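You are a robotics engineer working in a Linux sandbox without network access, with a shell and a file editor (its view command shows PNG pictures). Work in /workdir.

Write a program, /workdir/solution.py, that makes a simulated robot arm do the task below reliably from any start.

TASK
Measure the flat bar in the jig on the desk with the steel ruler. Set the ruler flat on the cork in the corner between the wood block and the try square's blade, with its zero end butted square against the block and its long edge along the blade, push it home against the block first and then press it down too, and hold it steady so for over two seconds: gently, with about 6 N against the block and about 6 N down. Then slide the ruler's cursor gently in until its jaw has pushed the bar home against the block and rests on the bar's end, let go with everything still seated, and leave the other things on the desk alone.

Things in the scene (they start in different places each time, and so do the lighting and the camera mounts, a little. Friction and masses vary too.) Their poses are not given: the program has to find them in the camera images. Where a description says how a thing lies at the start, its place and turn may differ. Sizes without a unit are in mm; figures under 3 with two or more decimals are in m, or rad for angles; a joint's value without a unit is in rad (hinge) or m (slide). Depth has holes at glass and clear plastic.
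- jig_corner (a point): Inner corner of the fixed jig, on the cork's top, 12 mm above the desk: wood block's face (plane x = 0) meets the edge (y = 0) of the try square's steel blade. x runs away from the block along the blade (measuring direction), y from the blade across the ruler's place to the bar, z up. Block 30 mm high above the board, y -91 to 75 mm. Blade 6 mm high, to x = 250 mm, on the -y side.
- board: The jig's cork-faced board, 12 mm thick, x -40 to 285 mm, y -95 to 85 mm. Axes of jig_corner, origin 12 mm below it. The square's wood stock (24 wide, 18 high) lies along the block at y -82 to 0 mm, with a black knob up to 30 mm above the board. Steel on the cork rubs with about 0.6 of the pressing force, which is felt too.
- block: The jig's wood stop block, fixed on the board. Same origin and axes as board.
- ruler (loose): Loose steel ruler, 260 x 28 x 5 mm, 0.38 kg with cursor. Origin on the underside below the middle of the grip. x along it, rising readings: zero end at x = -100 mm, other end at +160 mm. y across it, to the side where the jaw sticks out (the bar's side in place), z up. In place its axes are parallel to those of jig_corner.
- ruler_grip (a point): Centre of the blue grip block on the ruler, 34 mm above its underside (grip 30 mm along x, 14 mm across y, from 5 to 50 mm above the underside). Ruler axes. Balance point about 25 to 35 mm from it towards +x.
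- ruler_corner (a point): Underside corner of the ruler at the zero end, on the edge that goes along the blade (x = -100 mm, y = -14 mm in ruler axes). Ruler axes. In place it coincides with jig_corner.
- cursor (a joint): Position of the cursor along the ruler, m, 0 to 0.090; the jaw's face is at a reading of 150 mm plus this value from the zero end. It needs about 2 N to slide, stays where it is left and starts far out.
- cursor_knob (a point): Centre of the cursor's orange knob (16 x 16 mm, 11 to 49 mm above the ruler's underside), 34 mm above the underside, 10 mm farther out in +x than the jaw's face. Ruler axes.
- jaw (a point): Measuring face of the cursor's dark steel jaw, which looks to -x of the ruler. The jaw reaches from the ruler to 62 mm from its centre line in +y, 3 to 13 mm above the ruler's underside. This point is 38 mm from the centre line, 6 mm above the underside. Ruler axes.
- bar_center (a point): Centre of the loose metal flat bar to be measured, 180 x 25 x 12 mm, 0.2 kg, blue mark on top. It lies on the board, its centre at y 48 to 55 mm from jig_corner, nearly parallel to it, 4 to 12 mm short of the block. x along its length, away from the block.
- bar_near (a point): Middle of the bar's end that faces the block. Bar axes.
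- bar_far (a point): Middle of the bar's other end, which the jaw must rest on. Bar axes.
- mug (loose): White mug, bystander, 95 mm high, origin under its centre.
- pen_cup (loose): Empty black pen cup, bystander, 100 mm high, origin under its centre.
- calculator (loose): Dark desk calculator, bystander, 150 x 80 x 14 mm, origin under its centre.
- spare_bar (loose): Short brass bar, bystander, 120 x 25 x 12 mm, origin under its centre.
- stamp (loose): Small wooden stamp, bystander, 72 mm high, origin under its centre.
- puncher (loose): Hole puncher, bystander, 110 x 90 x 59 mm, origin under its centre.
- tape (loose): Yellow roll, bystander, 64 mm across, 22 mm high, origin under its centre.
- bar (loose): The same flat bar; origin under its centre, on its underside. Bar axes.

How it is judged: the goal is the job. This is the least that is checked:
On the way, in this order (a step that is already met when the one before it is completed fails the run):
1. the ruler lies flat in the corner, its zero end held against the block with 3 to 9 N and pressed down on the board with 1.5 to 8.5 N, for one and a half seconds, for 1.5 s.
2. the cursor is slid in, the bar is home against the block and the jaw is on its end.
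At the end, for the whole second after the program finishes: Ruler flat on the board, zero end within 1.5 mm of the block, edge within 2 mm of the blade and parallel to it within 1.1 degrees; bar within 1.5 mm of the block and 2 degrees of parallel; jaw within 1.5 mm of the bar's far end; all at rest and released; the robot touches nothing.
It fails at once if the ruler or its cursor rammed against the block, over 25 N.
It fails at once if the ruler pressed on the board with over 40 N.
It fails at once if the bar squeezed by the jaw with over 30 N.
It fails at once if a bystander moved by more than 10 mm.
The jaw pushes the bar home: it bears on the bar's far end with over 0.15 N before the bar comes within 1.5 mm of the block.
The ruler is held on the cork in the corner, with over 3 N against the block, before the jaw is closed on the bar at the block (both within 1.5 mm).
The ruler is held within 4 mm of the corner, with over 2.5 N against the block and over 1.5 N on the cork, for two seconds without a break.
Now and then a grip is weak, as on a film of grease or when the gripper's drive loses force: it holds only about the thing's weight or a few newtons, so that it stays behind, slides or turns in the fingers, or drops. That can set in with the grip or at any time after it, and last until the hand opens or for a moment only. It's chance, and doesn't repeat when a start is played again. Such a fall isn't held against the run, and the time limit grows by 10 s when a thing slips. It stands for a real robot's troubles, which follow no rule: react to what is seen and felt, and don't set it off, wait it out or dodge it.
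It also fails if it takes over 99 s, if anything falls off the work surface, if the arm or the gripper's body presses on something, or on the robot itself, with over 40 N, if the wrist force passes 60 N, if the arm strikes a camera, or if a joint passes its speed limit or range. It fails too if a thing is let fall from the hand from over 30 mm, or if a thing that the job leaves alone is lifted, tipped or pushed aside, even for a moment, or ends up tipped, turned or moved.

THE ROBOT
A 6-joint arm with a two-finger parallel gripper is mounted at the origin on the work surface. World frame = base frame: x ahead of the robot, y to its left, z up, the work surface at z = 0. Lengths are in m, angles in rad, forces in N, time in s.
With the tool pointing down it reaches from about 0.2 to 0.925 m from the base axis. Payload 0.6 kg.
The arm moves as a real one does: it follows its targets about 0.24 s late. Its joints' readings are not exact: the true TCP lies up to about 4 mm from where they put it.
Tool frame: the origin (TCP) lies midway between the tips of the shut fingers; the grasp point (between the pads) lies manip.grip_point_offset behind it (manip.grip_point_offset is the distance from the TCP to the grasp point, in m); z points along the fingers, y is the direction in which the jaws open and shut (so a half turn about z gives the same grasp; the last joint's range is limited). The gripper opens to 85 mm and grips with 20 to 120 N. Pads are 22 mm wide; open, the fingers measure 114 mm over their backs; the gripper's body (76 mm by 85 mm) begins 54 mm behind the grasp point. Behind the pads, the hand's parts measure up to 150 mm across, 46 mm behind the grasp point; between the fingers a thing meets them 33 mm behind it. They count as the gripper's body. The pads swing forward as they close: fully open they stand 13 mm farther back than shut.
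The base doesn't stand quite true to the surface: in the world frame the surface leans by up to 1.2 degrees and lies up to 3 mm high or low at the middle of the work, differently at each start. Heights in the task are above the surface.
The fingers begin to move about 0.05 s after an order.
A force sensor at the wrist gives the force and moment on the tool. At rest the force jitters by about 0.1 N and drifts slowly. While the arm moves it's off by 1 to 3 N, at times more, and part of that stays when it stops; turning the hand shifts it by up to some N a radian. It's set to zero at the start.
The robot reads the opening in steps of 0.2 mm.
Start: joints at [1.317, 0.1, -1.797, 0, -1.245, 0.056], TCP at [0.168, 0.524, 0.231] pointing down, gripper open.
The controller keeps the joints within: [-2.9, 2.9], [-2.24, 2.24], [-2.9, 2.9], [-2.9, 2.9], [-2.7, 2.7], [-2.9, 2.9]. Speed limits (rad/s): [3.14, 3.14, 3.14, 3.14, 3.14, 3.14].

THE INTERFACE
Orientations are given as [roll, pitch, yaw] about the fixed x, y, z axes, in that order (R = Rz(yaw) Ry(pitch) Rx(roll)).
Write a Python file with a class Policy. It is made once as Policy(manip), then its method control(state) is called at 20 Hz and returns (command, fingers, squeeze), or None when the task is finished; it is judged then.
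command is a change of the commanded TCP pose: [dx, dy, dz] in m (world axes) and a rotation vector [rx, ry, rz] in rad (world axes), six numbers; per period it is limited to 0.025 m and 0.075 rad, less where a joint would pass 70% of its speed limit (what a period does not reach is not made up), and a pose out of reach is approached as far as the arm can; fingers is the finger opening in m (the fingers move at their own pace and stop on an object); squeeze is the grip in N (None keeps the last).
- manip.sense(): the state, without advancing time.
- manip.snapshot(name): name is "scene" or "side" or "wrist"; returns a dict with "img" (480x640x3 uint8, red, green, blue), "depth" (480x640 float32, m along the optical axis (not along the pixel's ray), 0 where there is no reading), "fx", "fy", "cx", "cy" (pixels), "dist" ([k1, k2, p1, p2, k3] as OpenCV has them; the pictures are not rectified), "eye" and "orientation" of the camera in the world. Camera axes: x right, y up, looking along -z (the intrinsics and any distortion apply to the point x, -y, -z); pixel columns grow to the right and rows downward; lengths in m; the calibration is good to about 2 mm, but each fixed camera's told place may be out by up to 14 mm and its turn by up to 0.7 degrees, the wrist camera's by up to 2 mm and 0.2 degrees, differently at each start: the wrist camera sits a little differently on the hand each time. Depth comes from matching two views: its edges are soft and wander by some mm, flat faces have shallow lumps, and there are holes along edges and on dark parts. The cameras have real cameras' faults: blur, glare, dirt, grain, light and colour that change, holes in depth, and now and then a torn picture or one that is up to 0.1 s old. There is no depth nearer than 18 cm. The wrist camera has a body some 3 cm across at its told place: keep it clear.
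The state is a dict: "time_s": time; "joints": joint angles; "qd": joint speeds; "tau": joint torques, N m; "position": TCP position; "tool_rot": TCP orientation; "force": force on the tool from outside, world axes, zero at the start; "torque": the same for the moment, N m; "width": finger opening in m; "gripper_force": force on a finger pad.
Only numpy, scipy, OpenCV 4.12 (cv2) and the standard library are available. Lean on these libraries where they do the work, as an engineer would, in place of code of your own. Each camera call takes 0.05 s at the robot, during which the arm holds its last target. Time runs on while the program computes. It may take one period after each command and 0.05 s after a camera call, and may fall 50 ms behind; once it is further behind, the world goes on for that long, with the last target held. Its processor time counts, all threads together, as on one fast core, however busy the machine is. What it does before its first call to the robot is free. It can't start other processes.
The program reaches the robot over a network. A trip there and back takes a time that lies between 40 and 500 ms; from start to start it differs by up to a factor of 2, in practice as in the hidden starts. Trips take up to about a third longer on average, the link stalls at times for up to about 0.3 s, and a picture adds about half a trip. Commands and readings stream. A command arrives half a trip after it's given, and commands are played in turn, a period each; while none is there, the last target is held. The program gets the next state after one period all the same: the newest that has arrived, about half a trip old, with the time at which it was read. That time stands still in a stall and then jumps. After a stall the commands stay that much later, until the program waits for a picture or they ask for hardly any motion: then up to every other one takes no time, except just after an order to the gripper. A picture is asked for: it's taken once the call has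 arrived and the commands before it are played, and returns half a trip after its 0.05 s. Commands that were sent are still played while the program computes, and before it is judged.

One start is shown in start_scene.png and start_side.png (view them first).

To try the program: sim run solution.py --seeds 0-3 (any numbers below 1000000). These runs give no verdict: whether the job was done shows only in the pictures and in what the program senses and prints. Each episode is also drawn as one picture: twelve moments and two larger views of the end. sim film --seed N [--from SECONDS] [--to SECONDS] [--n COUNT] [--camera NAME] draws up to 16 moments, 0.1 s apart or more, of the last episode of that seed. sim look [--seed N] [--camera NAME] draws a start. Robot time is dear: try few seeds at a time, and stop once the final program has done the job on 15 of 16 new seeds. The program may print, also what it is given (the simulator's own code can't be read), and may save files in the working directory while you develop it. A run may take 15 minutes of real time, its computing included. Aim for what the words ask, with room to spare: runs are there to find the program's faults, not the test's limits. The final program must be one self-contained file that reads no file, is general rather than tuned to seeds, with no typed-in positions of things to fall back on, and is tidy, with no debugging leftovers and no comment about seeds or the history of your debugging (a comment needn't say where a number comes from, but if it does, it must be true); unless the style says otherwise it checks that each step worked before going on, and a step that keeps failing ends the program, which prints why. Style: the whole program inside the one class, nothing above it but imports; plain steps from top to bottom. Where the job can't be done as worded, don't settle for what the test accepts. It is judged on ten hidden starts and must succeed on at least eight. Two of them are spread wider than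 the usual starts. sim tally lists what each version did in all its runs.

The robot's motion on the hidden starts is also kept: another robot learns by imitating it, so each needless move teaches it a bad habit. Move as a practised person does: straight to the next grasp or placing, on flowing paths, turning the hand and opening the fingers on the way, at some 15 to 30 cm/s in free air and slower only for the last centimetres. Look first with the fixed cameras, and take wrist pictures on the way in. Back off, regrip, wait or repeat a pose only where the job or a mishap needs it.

View /workdir/start_scene.png

View /workdir/start_side.png

```bash
cd /workdir; ls -la; sim --help; sim run --help; sim look --help; sim film --help; nproc; python3 -c "import cv2,scipy,numpy;print(cv2.__version__,scipy.__version__,numpy.__version__)"; python3 -c "import matplotlib"
```

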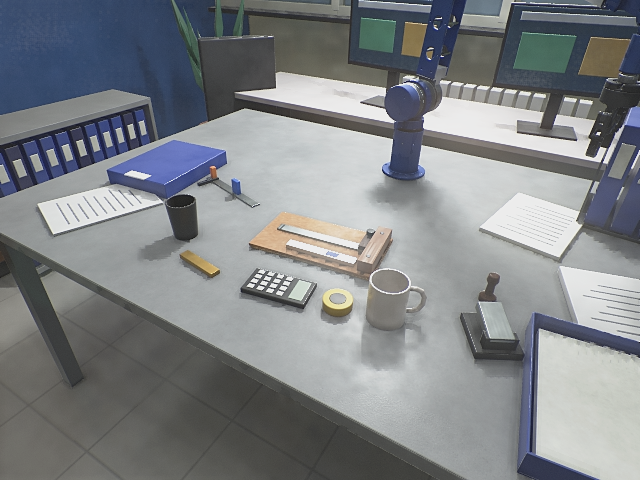

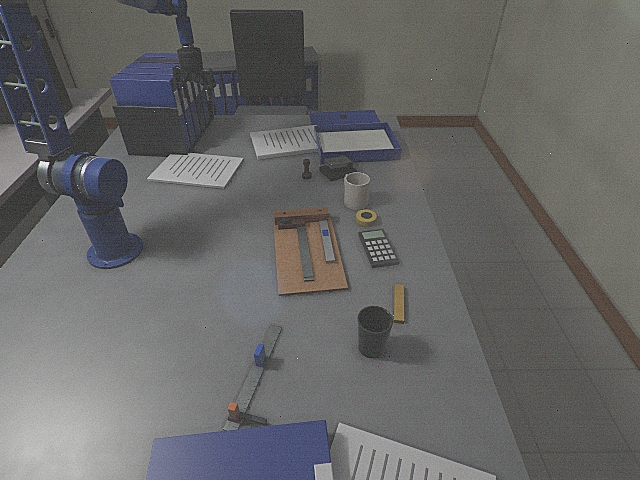

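```text
total 1020
drwxr-xr-x  3 agent agent   4096 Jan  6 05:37 .
drwxr-xr-x 23 root  root    4096 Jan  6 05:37 ..
drwxr-xr-x  2 agent agent   4096 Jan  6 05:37 pics
-rw-r--r--  1 agent agent 419460 Jan  1  1970 start_scene.png
-rw-r--r--  1 agent agent 608341 Jan  1  1970 start_side.png
usage: sim [-h] {run,look,film,tally} ...

positional arguments:
  {run,look,film,tally}

options:
  -h, --help            show this help message and exit
usage: sim run [-h] [--seeds SEEDS] [--film] program

positional arguments:
  program

options:
  -h, --help     show this help message and exit
  --seeds SEEDS
  --film
usage: sim look [-h] [--seed SEED] [--camera CAMERA]

options:
  -h, --help       show this help message and exit
  --seed SEED
  --camera CAMERA
usage: sim film [-h] [--seed SEED] [--from START] [--to STOP] [--n N]
                [--camera CAMERA]

options:
  -h, --help       show this help message and exit
  --seed SEED
  --from START
  --to STOP
  --n N
  --camera CAMERA
4
4.12.0 1.16.1 2.3.5
Traceback (most recent call last):
  File "<string>", line 1, in <module>
    import matplotlib
ModuleNotFoundError: No module named 'matplotlib'
```

```bash
cd /workdir; ls pics; sim tally; for s in 1 2 3 4 5 6; do sim look --seed $s --camera side; done; sim look --seed 1 --camera wrist; ls pics
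```

```bash
cd /workdir; mkdir -p data; cat > cap.py <<'E'
import numpy as np, pickle, time, os
class Policy:
    def __init__(s, m):
        s.m=m
    def control(s, st):
        d={'state':st,'gpo':s.m.grip_point_offset}
        for n in ('scene','side','wrist'):
            d[n]=s.m.snapshot(n)
            print(n, s.m.sense()['time_s'], {k:np.round(v,3) for k,v in d[n].items() if k not in('img','depth')})
        print(st, d['gpo'], [a for a in dir(s.m) if not a.startswith('_')])
        pickle.dump(d,open('/workdir/data/cap_%d.pkl'%(time.time()*1000),'wb'))
        return None
E
sim run cap.py --seeds 0-1; ls data
```

```text
no runs yet
picture: /workdir/pics/look_1.png
picture: /workdir/pics/look_2.png
picture: /workdir/pics/look_3.png
picture: /workdir/pics/look_4.png
picture: /workdir/pics/look_5.png
picture: /workdir/pics/look_6.png
picture: /workdir/pics/look_7.png
look_1.png
look_2.png
look_3.png
look_4.png
look_5.png
look_6.png
look_7.png
```

```text
seed 0: ran (1.78 s)
  peaks (forces smoothed over 0.04 s; joint_speed as a share of its limit): {'wrist_N': 0.03, 'joint_speed': 0.0}
  printed:
    scene 0.125 {'fx': np.float64(415.073), 'fy': np.float64(415.073), 'cx': np.float64(319.5), 'cy': np.float64(239.5), 'dist': array([-0.,  0.,  0.,  0.,  0.]), 'eye': array([1.319, 0.408, 0.631]), 'orientation': array([ 0.967, -0.024,  2.109])}
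    side 0.2667 {'fx': np.float64(413.427), 'fy': np.float64(413.427), 'cx': np.float64(319.5), 'cy': np.float64(239.5), 'dist': array([-0.,  0.,  0.,  0.,  0.]), 'eye': array([ 0.598, -0.913,  0.761]), 'orientation': array([ 0.899, -0.   , -0.012])}
    wrist 0.45 {'fx': np.float64(233.879), 'fy': np.float64(233.444), 'cx': np.float64(330.199), 'cy': np.float64(245.186), 'dist': array([0., 0., 0., 0., 0.]), 'eye': array([0.179, 0.606, 0.373]), 'orientation': array([-0.323,  0.001, -0.308])}
    {'time_s': 0.0, 'joints': array([ 1.31738928e+00,  9.98051994e-02, -1.79839699e+00,  7.00501238e-05,
           -1.24473031e+00,  5.63675606e-02]), 'qd': array([ 0.00077216, -0.0002871 , -0.00059459, -0.0001184 , -0.00104729,
            0.00019601]), 'tau': array([-1.50037304e-02, -1.93655575e+01,  1.38879081e+01, -4.75209203e-01,
           -1.64387469e-02,  6.47775326e-03]), 'position': array([0.16748157, 0.52321894, 0.23065415]), 'tool_rot': array([3.14158339e+00, 1.34145614e-03, 1.26099923e+00]), 'force': array([0., 0., 0.]), 'torque': array([-5.8513321e-05, -8.2330112e-04,  4.9802341e-04]), 'gripper_force': 0.0, 'width': 0.08537399999999999} 0.0187 ['PlanningError', 'grip_point_offset', 'sense', 'snapshot']
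seed 1: ran (1.75 s)
  peaks (forces smoothed over 0.04 s; joint_speed as a share of its limit): {'wrist_N': 0.02, 'joint_speed': 0.0}
  printed:
    scene 0.1167 {'fx': np.float64(415.073), 'fy': np.float64(415.073), 'cx': np.float64(319.5), 'cy': np.float64(239.5), 'dist': array([-0.,  0.,  0.,  0.,  0.]), 'eye': array([1.335, 0.396, 0.565]), 'orientation': array([ 1.002, -0.017,  2.08 ])}
    side 0.2667 {'fx': np.float64(413.427), 'fy': np.float64(413.427), 'cx': np.float64(319.5), 'cy': np.float64(239.5), 'dist': array([-0.,  0.,  0.,  0.,  0.]), 'eye': array([ 0.61 , -0.89 ,  0.785]), 'orientation': array([ 0.869,  0.042, -0.037])}
    wrist 0.4167 {'fx': np.float64(233.879), 'fy': np.float64(233.444), 'cx': np.float64(330.199), 'cy': np.float64(245.186), 'dist': array([0., 0., 0., 0., 0.]), 'eye': array([0.179, 0.606, 0.374]), 'orientation': array([-0.323,  0.001, -0.308])}
    {'time_s': 0.0, 'joints': array([ 1.31741733e+00,  1.00328625e-01, -1.79711580e+00,  6.43726153e-05,
           -1.24474223e+00,  5.64076108e-02]), 'qd': array([-3.80482518e-04,  4.08154004e-05,  1.73760707e-05, -3.67105227e-04,
           -1.11994704e-03,  2.83065229e-04]), 'tau': array([-2.78448761e-01, -1.69100522e+01,  1.48297209e+01, -4.99530015e-01,
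            3.46321726e-02,  1.51124290e-02]), 'position': array([0.16761703, 0.52379696, 0.23101174]), 'tool_rot': array([-3.14156527e+00,  5.96502520e-04,  1.26098909e+00]), 'force': array([0., 0., 0.]), 'torque': array([0.00954253, 0.00636132, 0.00359573]), 'gripper_force': 0.0, 'width': 0.08537399999999999} 0.0187 ['PlanningError', 'grip_point_offset', 'sense', 'snapshot']
2 run
cap_1799214405003.pkl
cap_1799214405424.pkl
```

```bash
cd /workdir; python3 -c "
import cv2,numpy as np
I=[cv2.imread('pics/look_%d.png'%i) for i in range(1,8)]
print([i.shape for i in I])
cv2.imwrite('m.png',np.vstack([np.hstack(I[:3]),np.hstack(I[3:6])]))"
```

View /workdir/m.png

View /workdir/pics/look_7.png

```text
[(480, 640, 3), (480, 640, 3), (480, 640, 3), (480, 640, 3), (480, 640, 3), (480, 640, 3), (480, 640, 3)]
```

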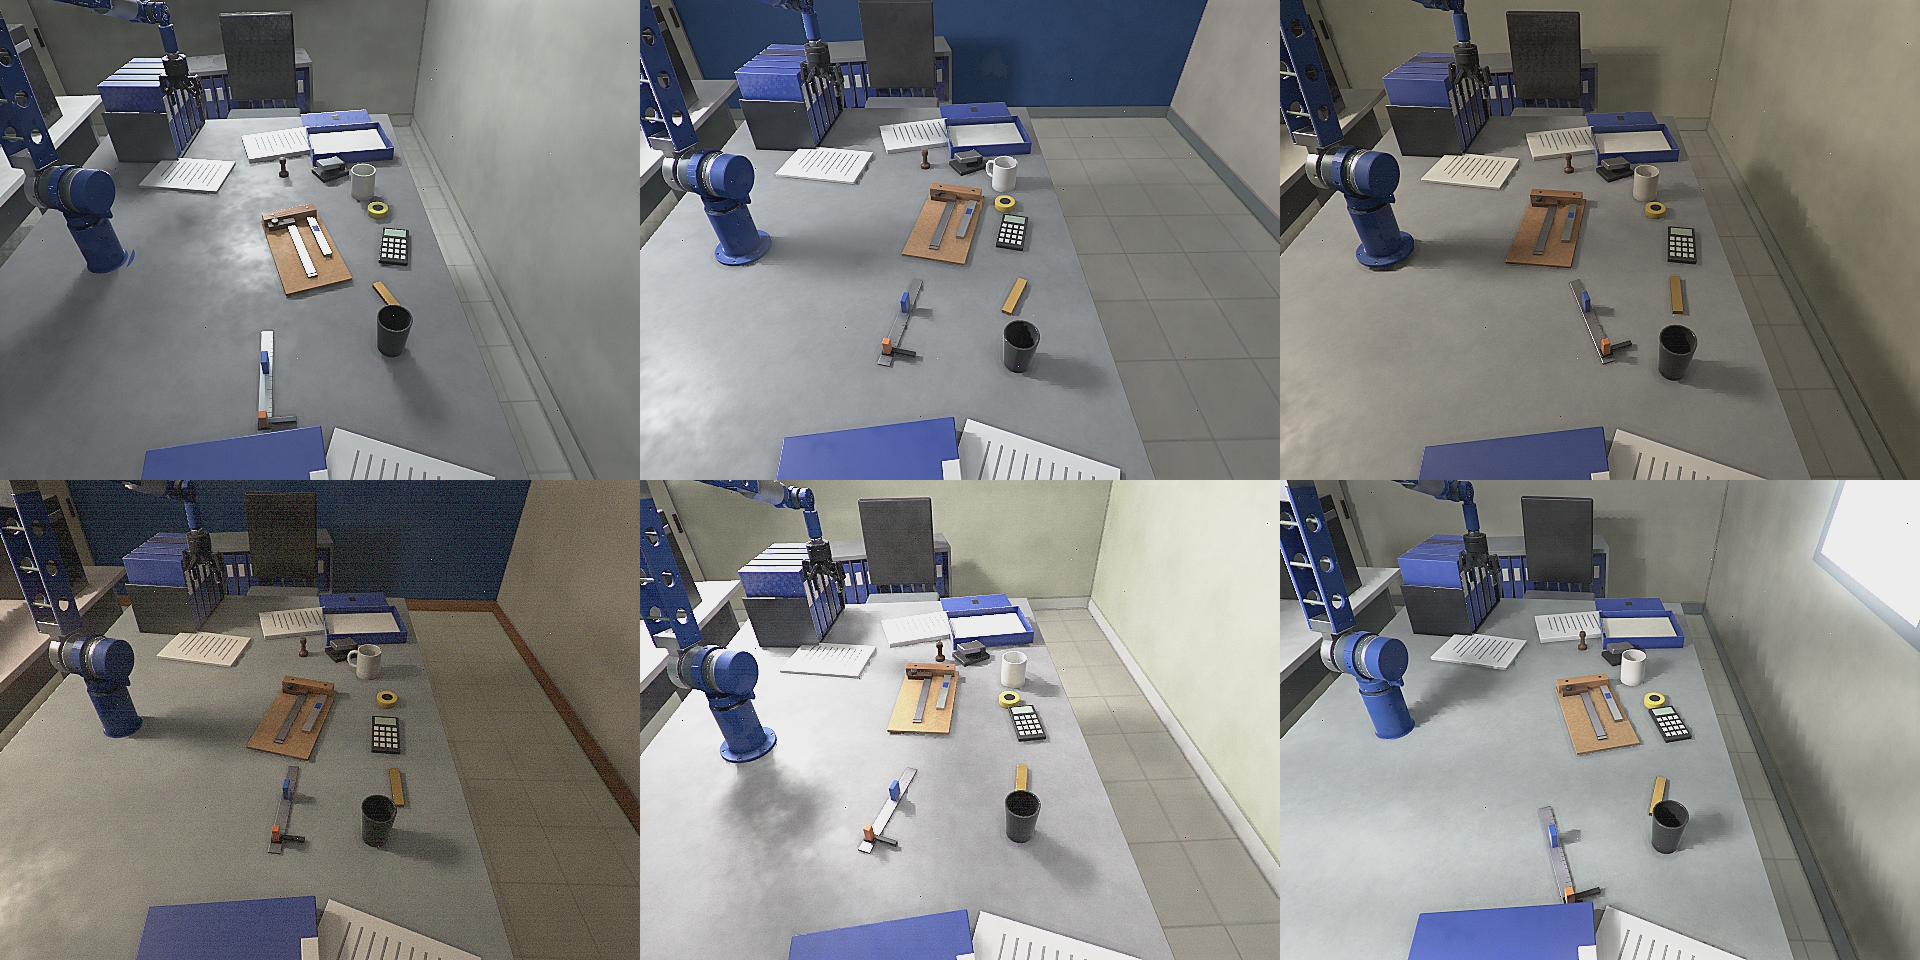

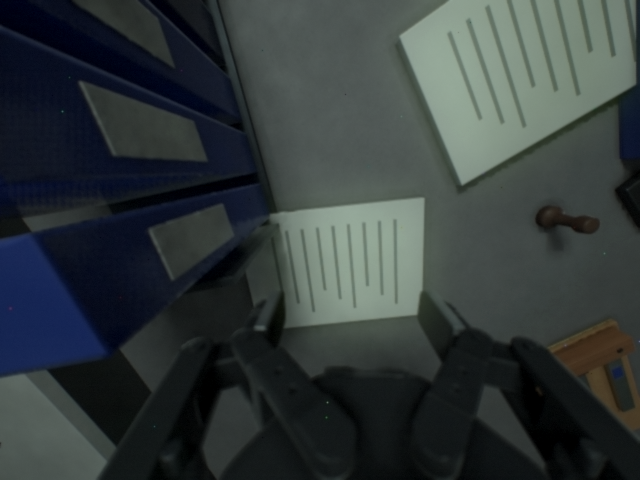

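```bash
cd /workdir; cat > util.py <<'E'
import numpy as np, cv2, pickle, glob
from scipy.spatial.transform import Rotation as Ro
def camR(s): return Ro.from_euler('xyz',s['orientation']).as_matrix()@np.diag([1,-1,-1.])
def K(s): return np.array([[s['fx'],0,s['cx']],[0,s['fy'],s['cy']],[0,0,1]])
def cloud(s):
    v,u=np.mgrid[:480,:640]
    n=cv2.undistortPoints(np.c_[u.ravel(),v.ravel()].astype(np.float32)[:,None],K(s),s['dist'])[:,0]
    P=np.c_[n,np.ones(len(n))]*s['depth'].reshape(-1,1)
    return (P@camR(s).T+s['eye']).reshape(480,640,3)
def proj(s,P):
    q=(P.reshape(-1,3)-s['eye'])@camR(s)
    return cv2.projectPoints(q,np.zeros(3),np.zeros(3),K(s),s['dist'])[0].reshape(P.shape[:-1]+(2,))
E
python3 -c "
from util import *
rows=[]
for f in sorted(glob.glob('data/cap*')):
    d=pickle.load(open(f,'rb'));r=[]
    for n in ('scene','side','wrist'):
        s=d[n];P=cloud(s);print(s['dist'])
        m=(s['depth']>0)&(abs(P[...,2])<.04)&(P[...,0]>.2)&(P[...,0]<.85)&(abs(P[...,1])<.5)
        Q=P[m];k=np.ones(len(Q),bool)
        for t in (.02,.01,.005,.004,.004):
            c=np.linalg.lstsq(np.c_[Q[k,:2],np.ones(k.sum())],Q[k,2],rcond=None)[0];e=Q[:,2]-np.c_[Q[:,:2],np.ones(len(Q))]@c;k=abs(e)<t
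        print(n,c,c@[.55,0,1],e[k].std())
        h=P[...,2]-P[...,0]*c[0]-P[...,1]*c[1]-c[2]
        im=cv2.applyColorMap(np.clip((h+.01)/.07*255,0,255).astype(np.uint8),cv2.COLORMAP_TURBO);im[s['depth']==0]=0
        r.append(im)
    rows.append(np.hstack(r))
cv2.imwrite('m.png',np.vstack(rows))"
```

View /workdir/m.png

```text
[-0.  0.  0.  0.  0.]
scene [-0.01455839  0.00427693 -0.00227608] -0.010283193612805793 0.0015622680011360282
[-0.  0.  0.  0.  0.]
side [-0.02217477 -0.00263811  0.00524177] -0.006954351314940988 0.0018501779384793218
[0. 0. 0. 0. 0.]
wrist [-0.02239555  0.00341598  0.01179375] -0.0005238029258233402 0.0007919259241175832
[-0.  0.  0.  0.  0.]
scene [-0.00800783  0.01937044  0.01949468] 0.015090375194220927 0.001632068232184758
[-0.  0.  0.  0.  0.]
side [-0.01053765  0.01709655  0.00711384] 0.001318132829403954 0.0018032738064016856
[0. 0. 0. 0. 0.]
wrist [-0.00824328  0.01624709  0.00555005] 0.001016241592547918 0.0007970475137817798
```

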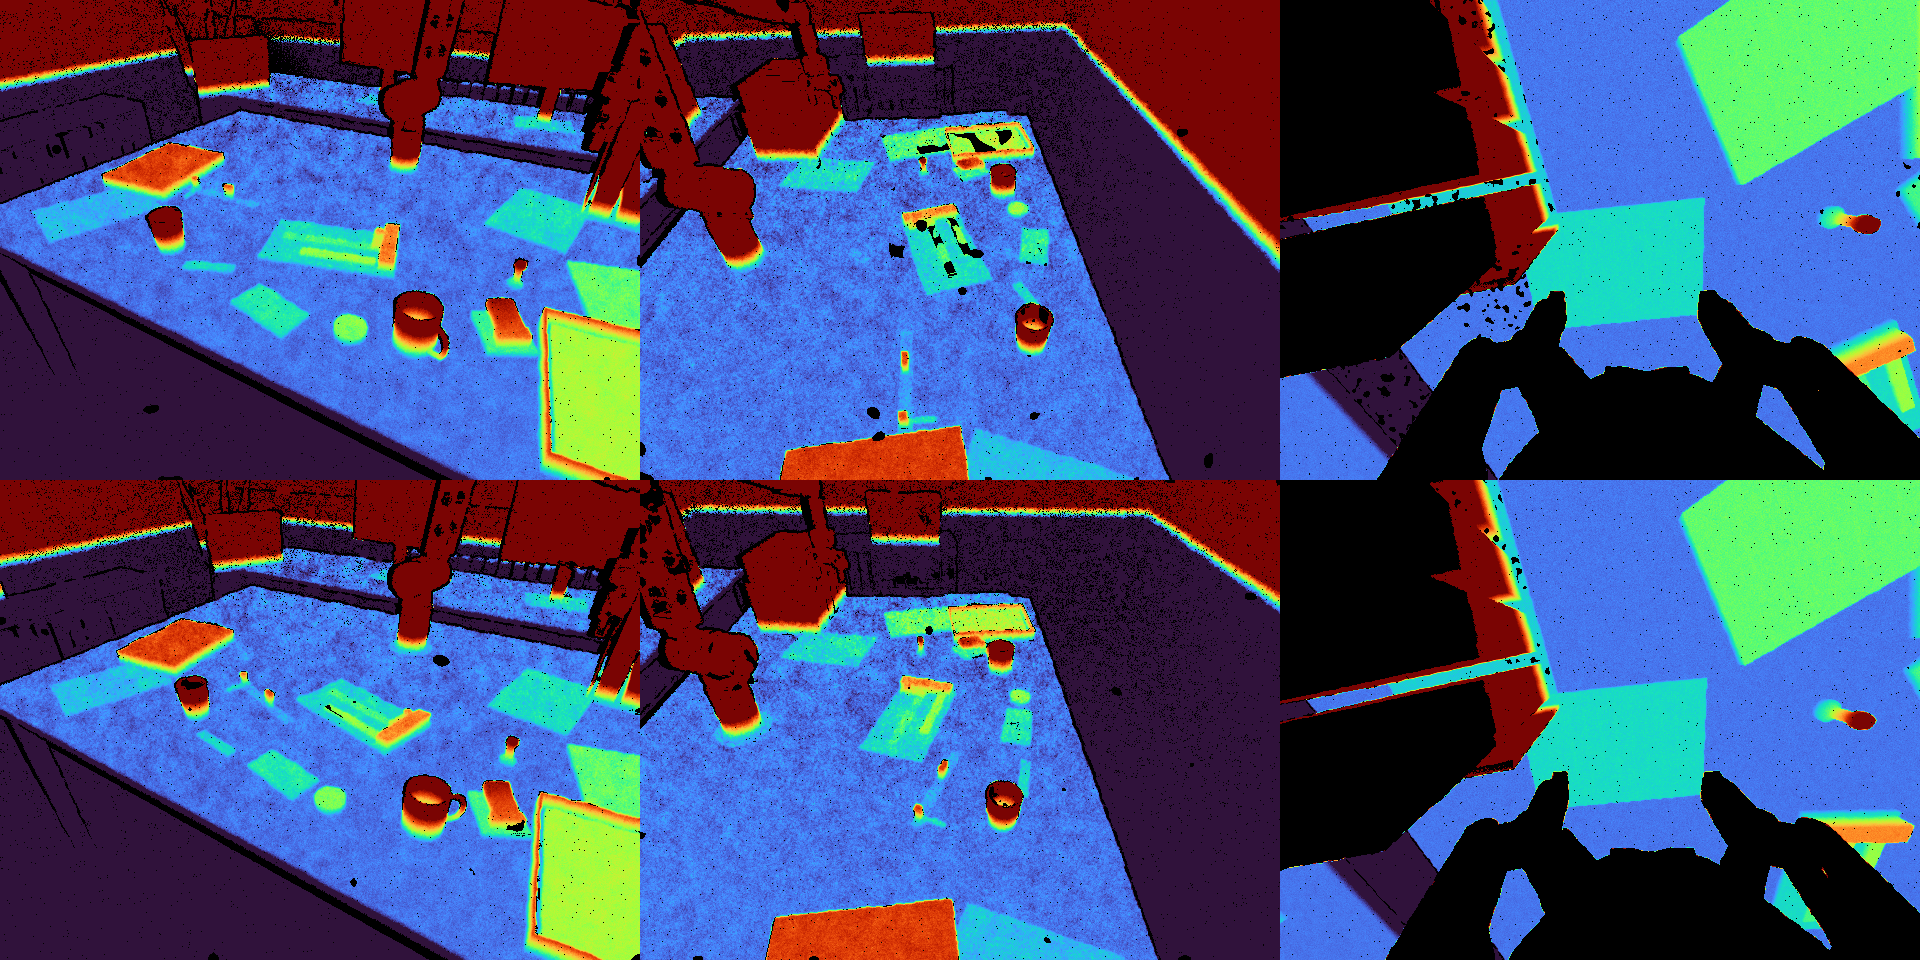

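```bash
cd /workdir; sed -i '/print(st/d; s/print(n, s.m.sense.*/print(n, s.m.sense()["time_s"])/' cap.py; sim run cap.py --seeds 2-9 | grep -E "seed|wrist 0"
cat > coarse.py <<'E'
from util import *
import time
from scipy import ndimage
JIG=np.array([[-40,285,-95,85,-12,0],[-40,0,-91,75,0,30],[0,24,-82,0,0,18],[24,250,-30,0,0,6],[8,188,39,64,0,12]])/1000
def points(s,step=1):
    v,u=np.mgrid[0:480:step,0:640:step]; z=s['depth'][v,u]; ok=z>0
    v,u,z=v[ok],u[ok],z[ok]
    n=np.c_[(u-s['cx'])/s['fx'],(v-s['cy'])/s['fy'],np.ones(len(u))]
    P=(n*z[:,None])@camR(s).T+s['eye']
    r=np.hypot(P[:,0],P[:,1])
    k=(P[:,0]>.1)&(r>.2)&(r<.95)&(abs(P[:,2])<.15)
    return P[k],s['img'][v[k],u[k]]
def plane(P):
    Q=P[::max(1,len(P)//4000)];A=np.c_[Q[:,:2],np.ones(len(Q))];e=Q[:,2]-np.median(Q[:,2])
    for t in (.015,.008,.005,.003,.003):
        k=abs(e)<t;c=np.linalg.lstsq(A[k],Q[k,2],rcond=None)[0];e=Q[:,2]-A@c
    return c
if __name__=='__main__':
  rows=[]
  for f in sorted(glob.glob('data/cap*')):
    d=pickle.load(open(f,'rb'));r=[]
    for n in ('scene','side'):
        s=d[n];P,C=points(s);c=plane(P)
        x,y=np.mgrid[.25:.85:.0016,-.6:.35:.0016]
        uv=proj(s,np.dstack([x,y,c[0]*x+c[1]*y+c[2]+.012])).astype(np.float32)
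        r.append(cv2.remap(s['img'],uv,None,cv2.INTER_LINEAR)[...,::-1])
    rows+=r
  cv2.imwrite('m.png',np.vstack([np.hstack(rows[i:i+4]) for i in range(0,20,4)]))
E
python3 coarse.py
```

View /workdir/m.png

```text
seed 2: ran (1.72 s)
    wrist 0.4
seed 3: ran (1.8 s)
    wrist 0.4583
seed 4: ran (1.76 s)
    wrist 0.425
seed 5: ran (1.87 s)
    wrist 0.525
seed 6: ran (1.78 s)
    wrist 0.45
seed 7: ran (1.82 s)
    wrist 0.475
seed 8: ran (1.93 s)
    wrist 0.575
seed 9: ran (1.87 s)
    wrist 0.5333
```

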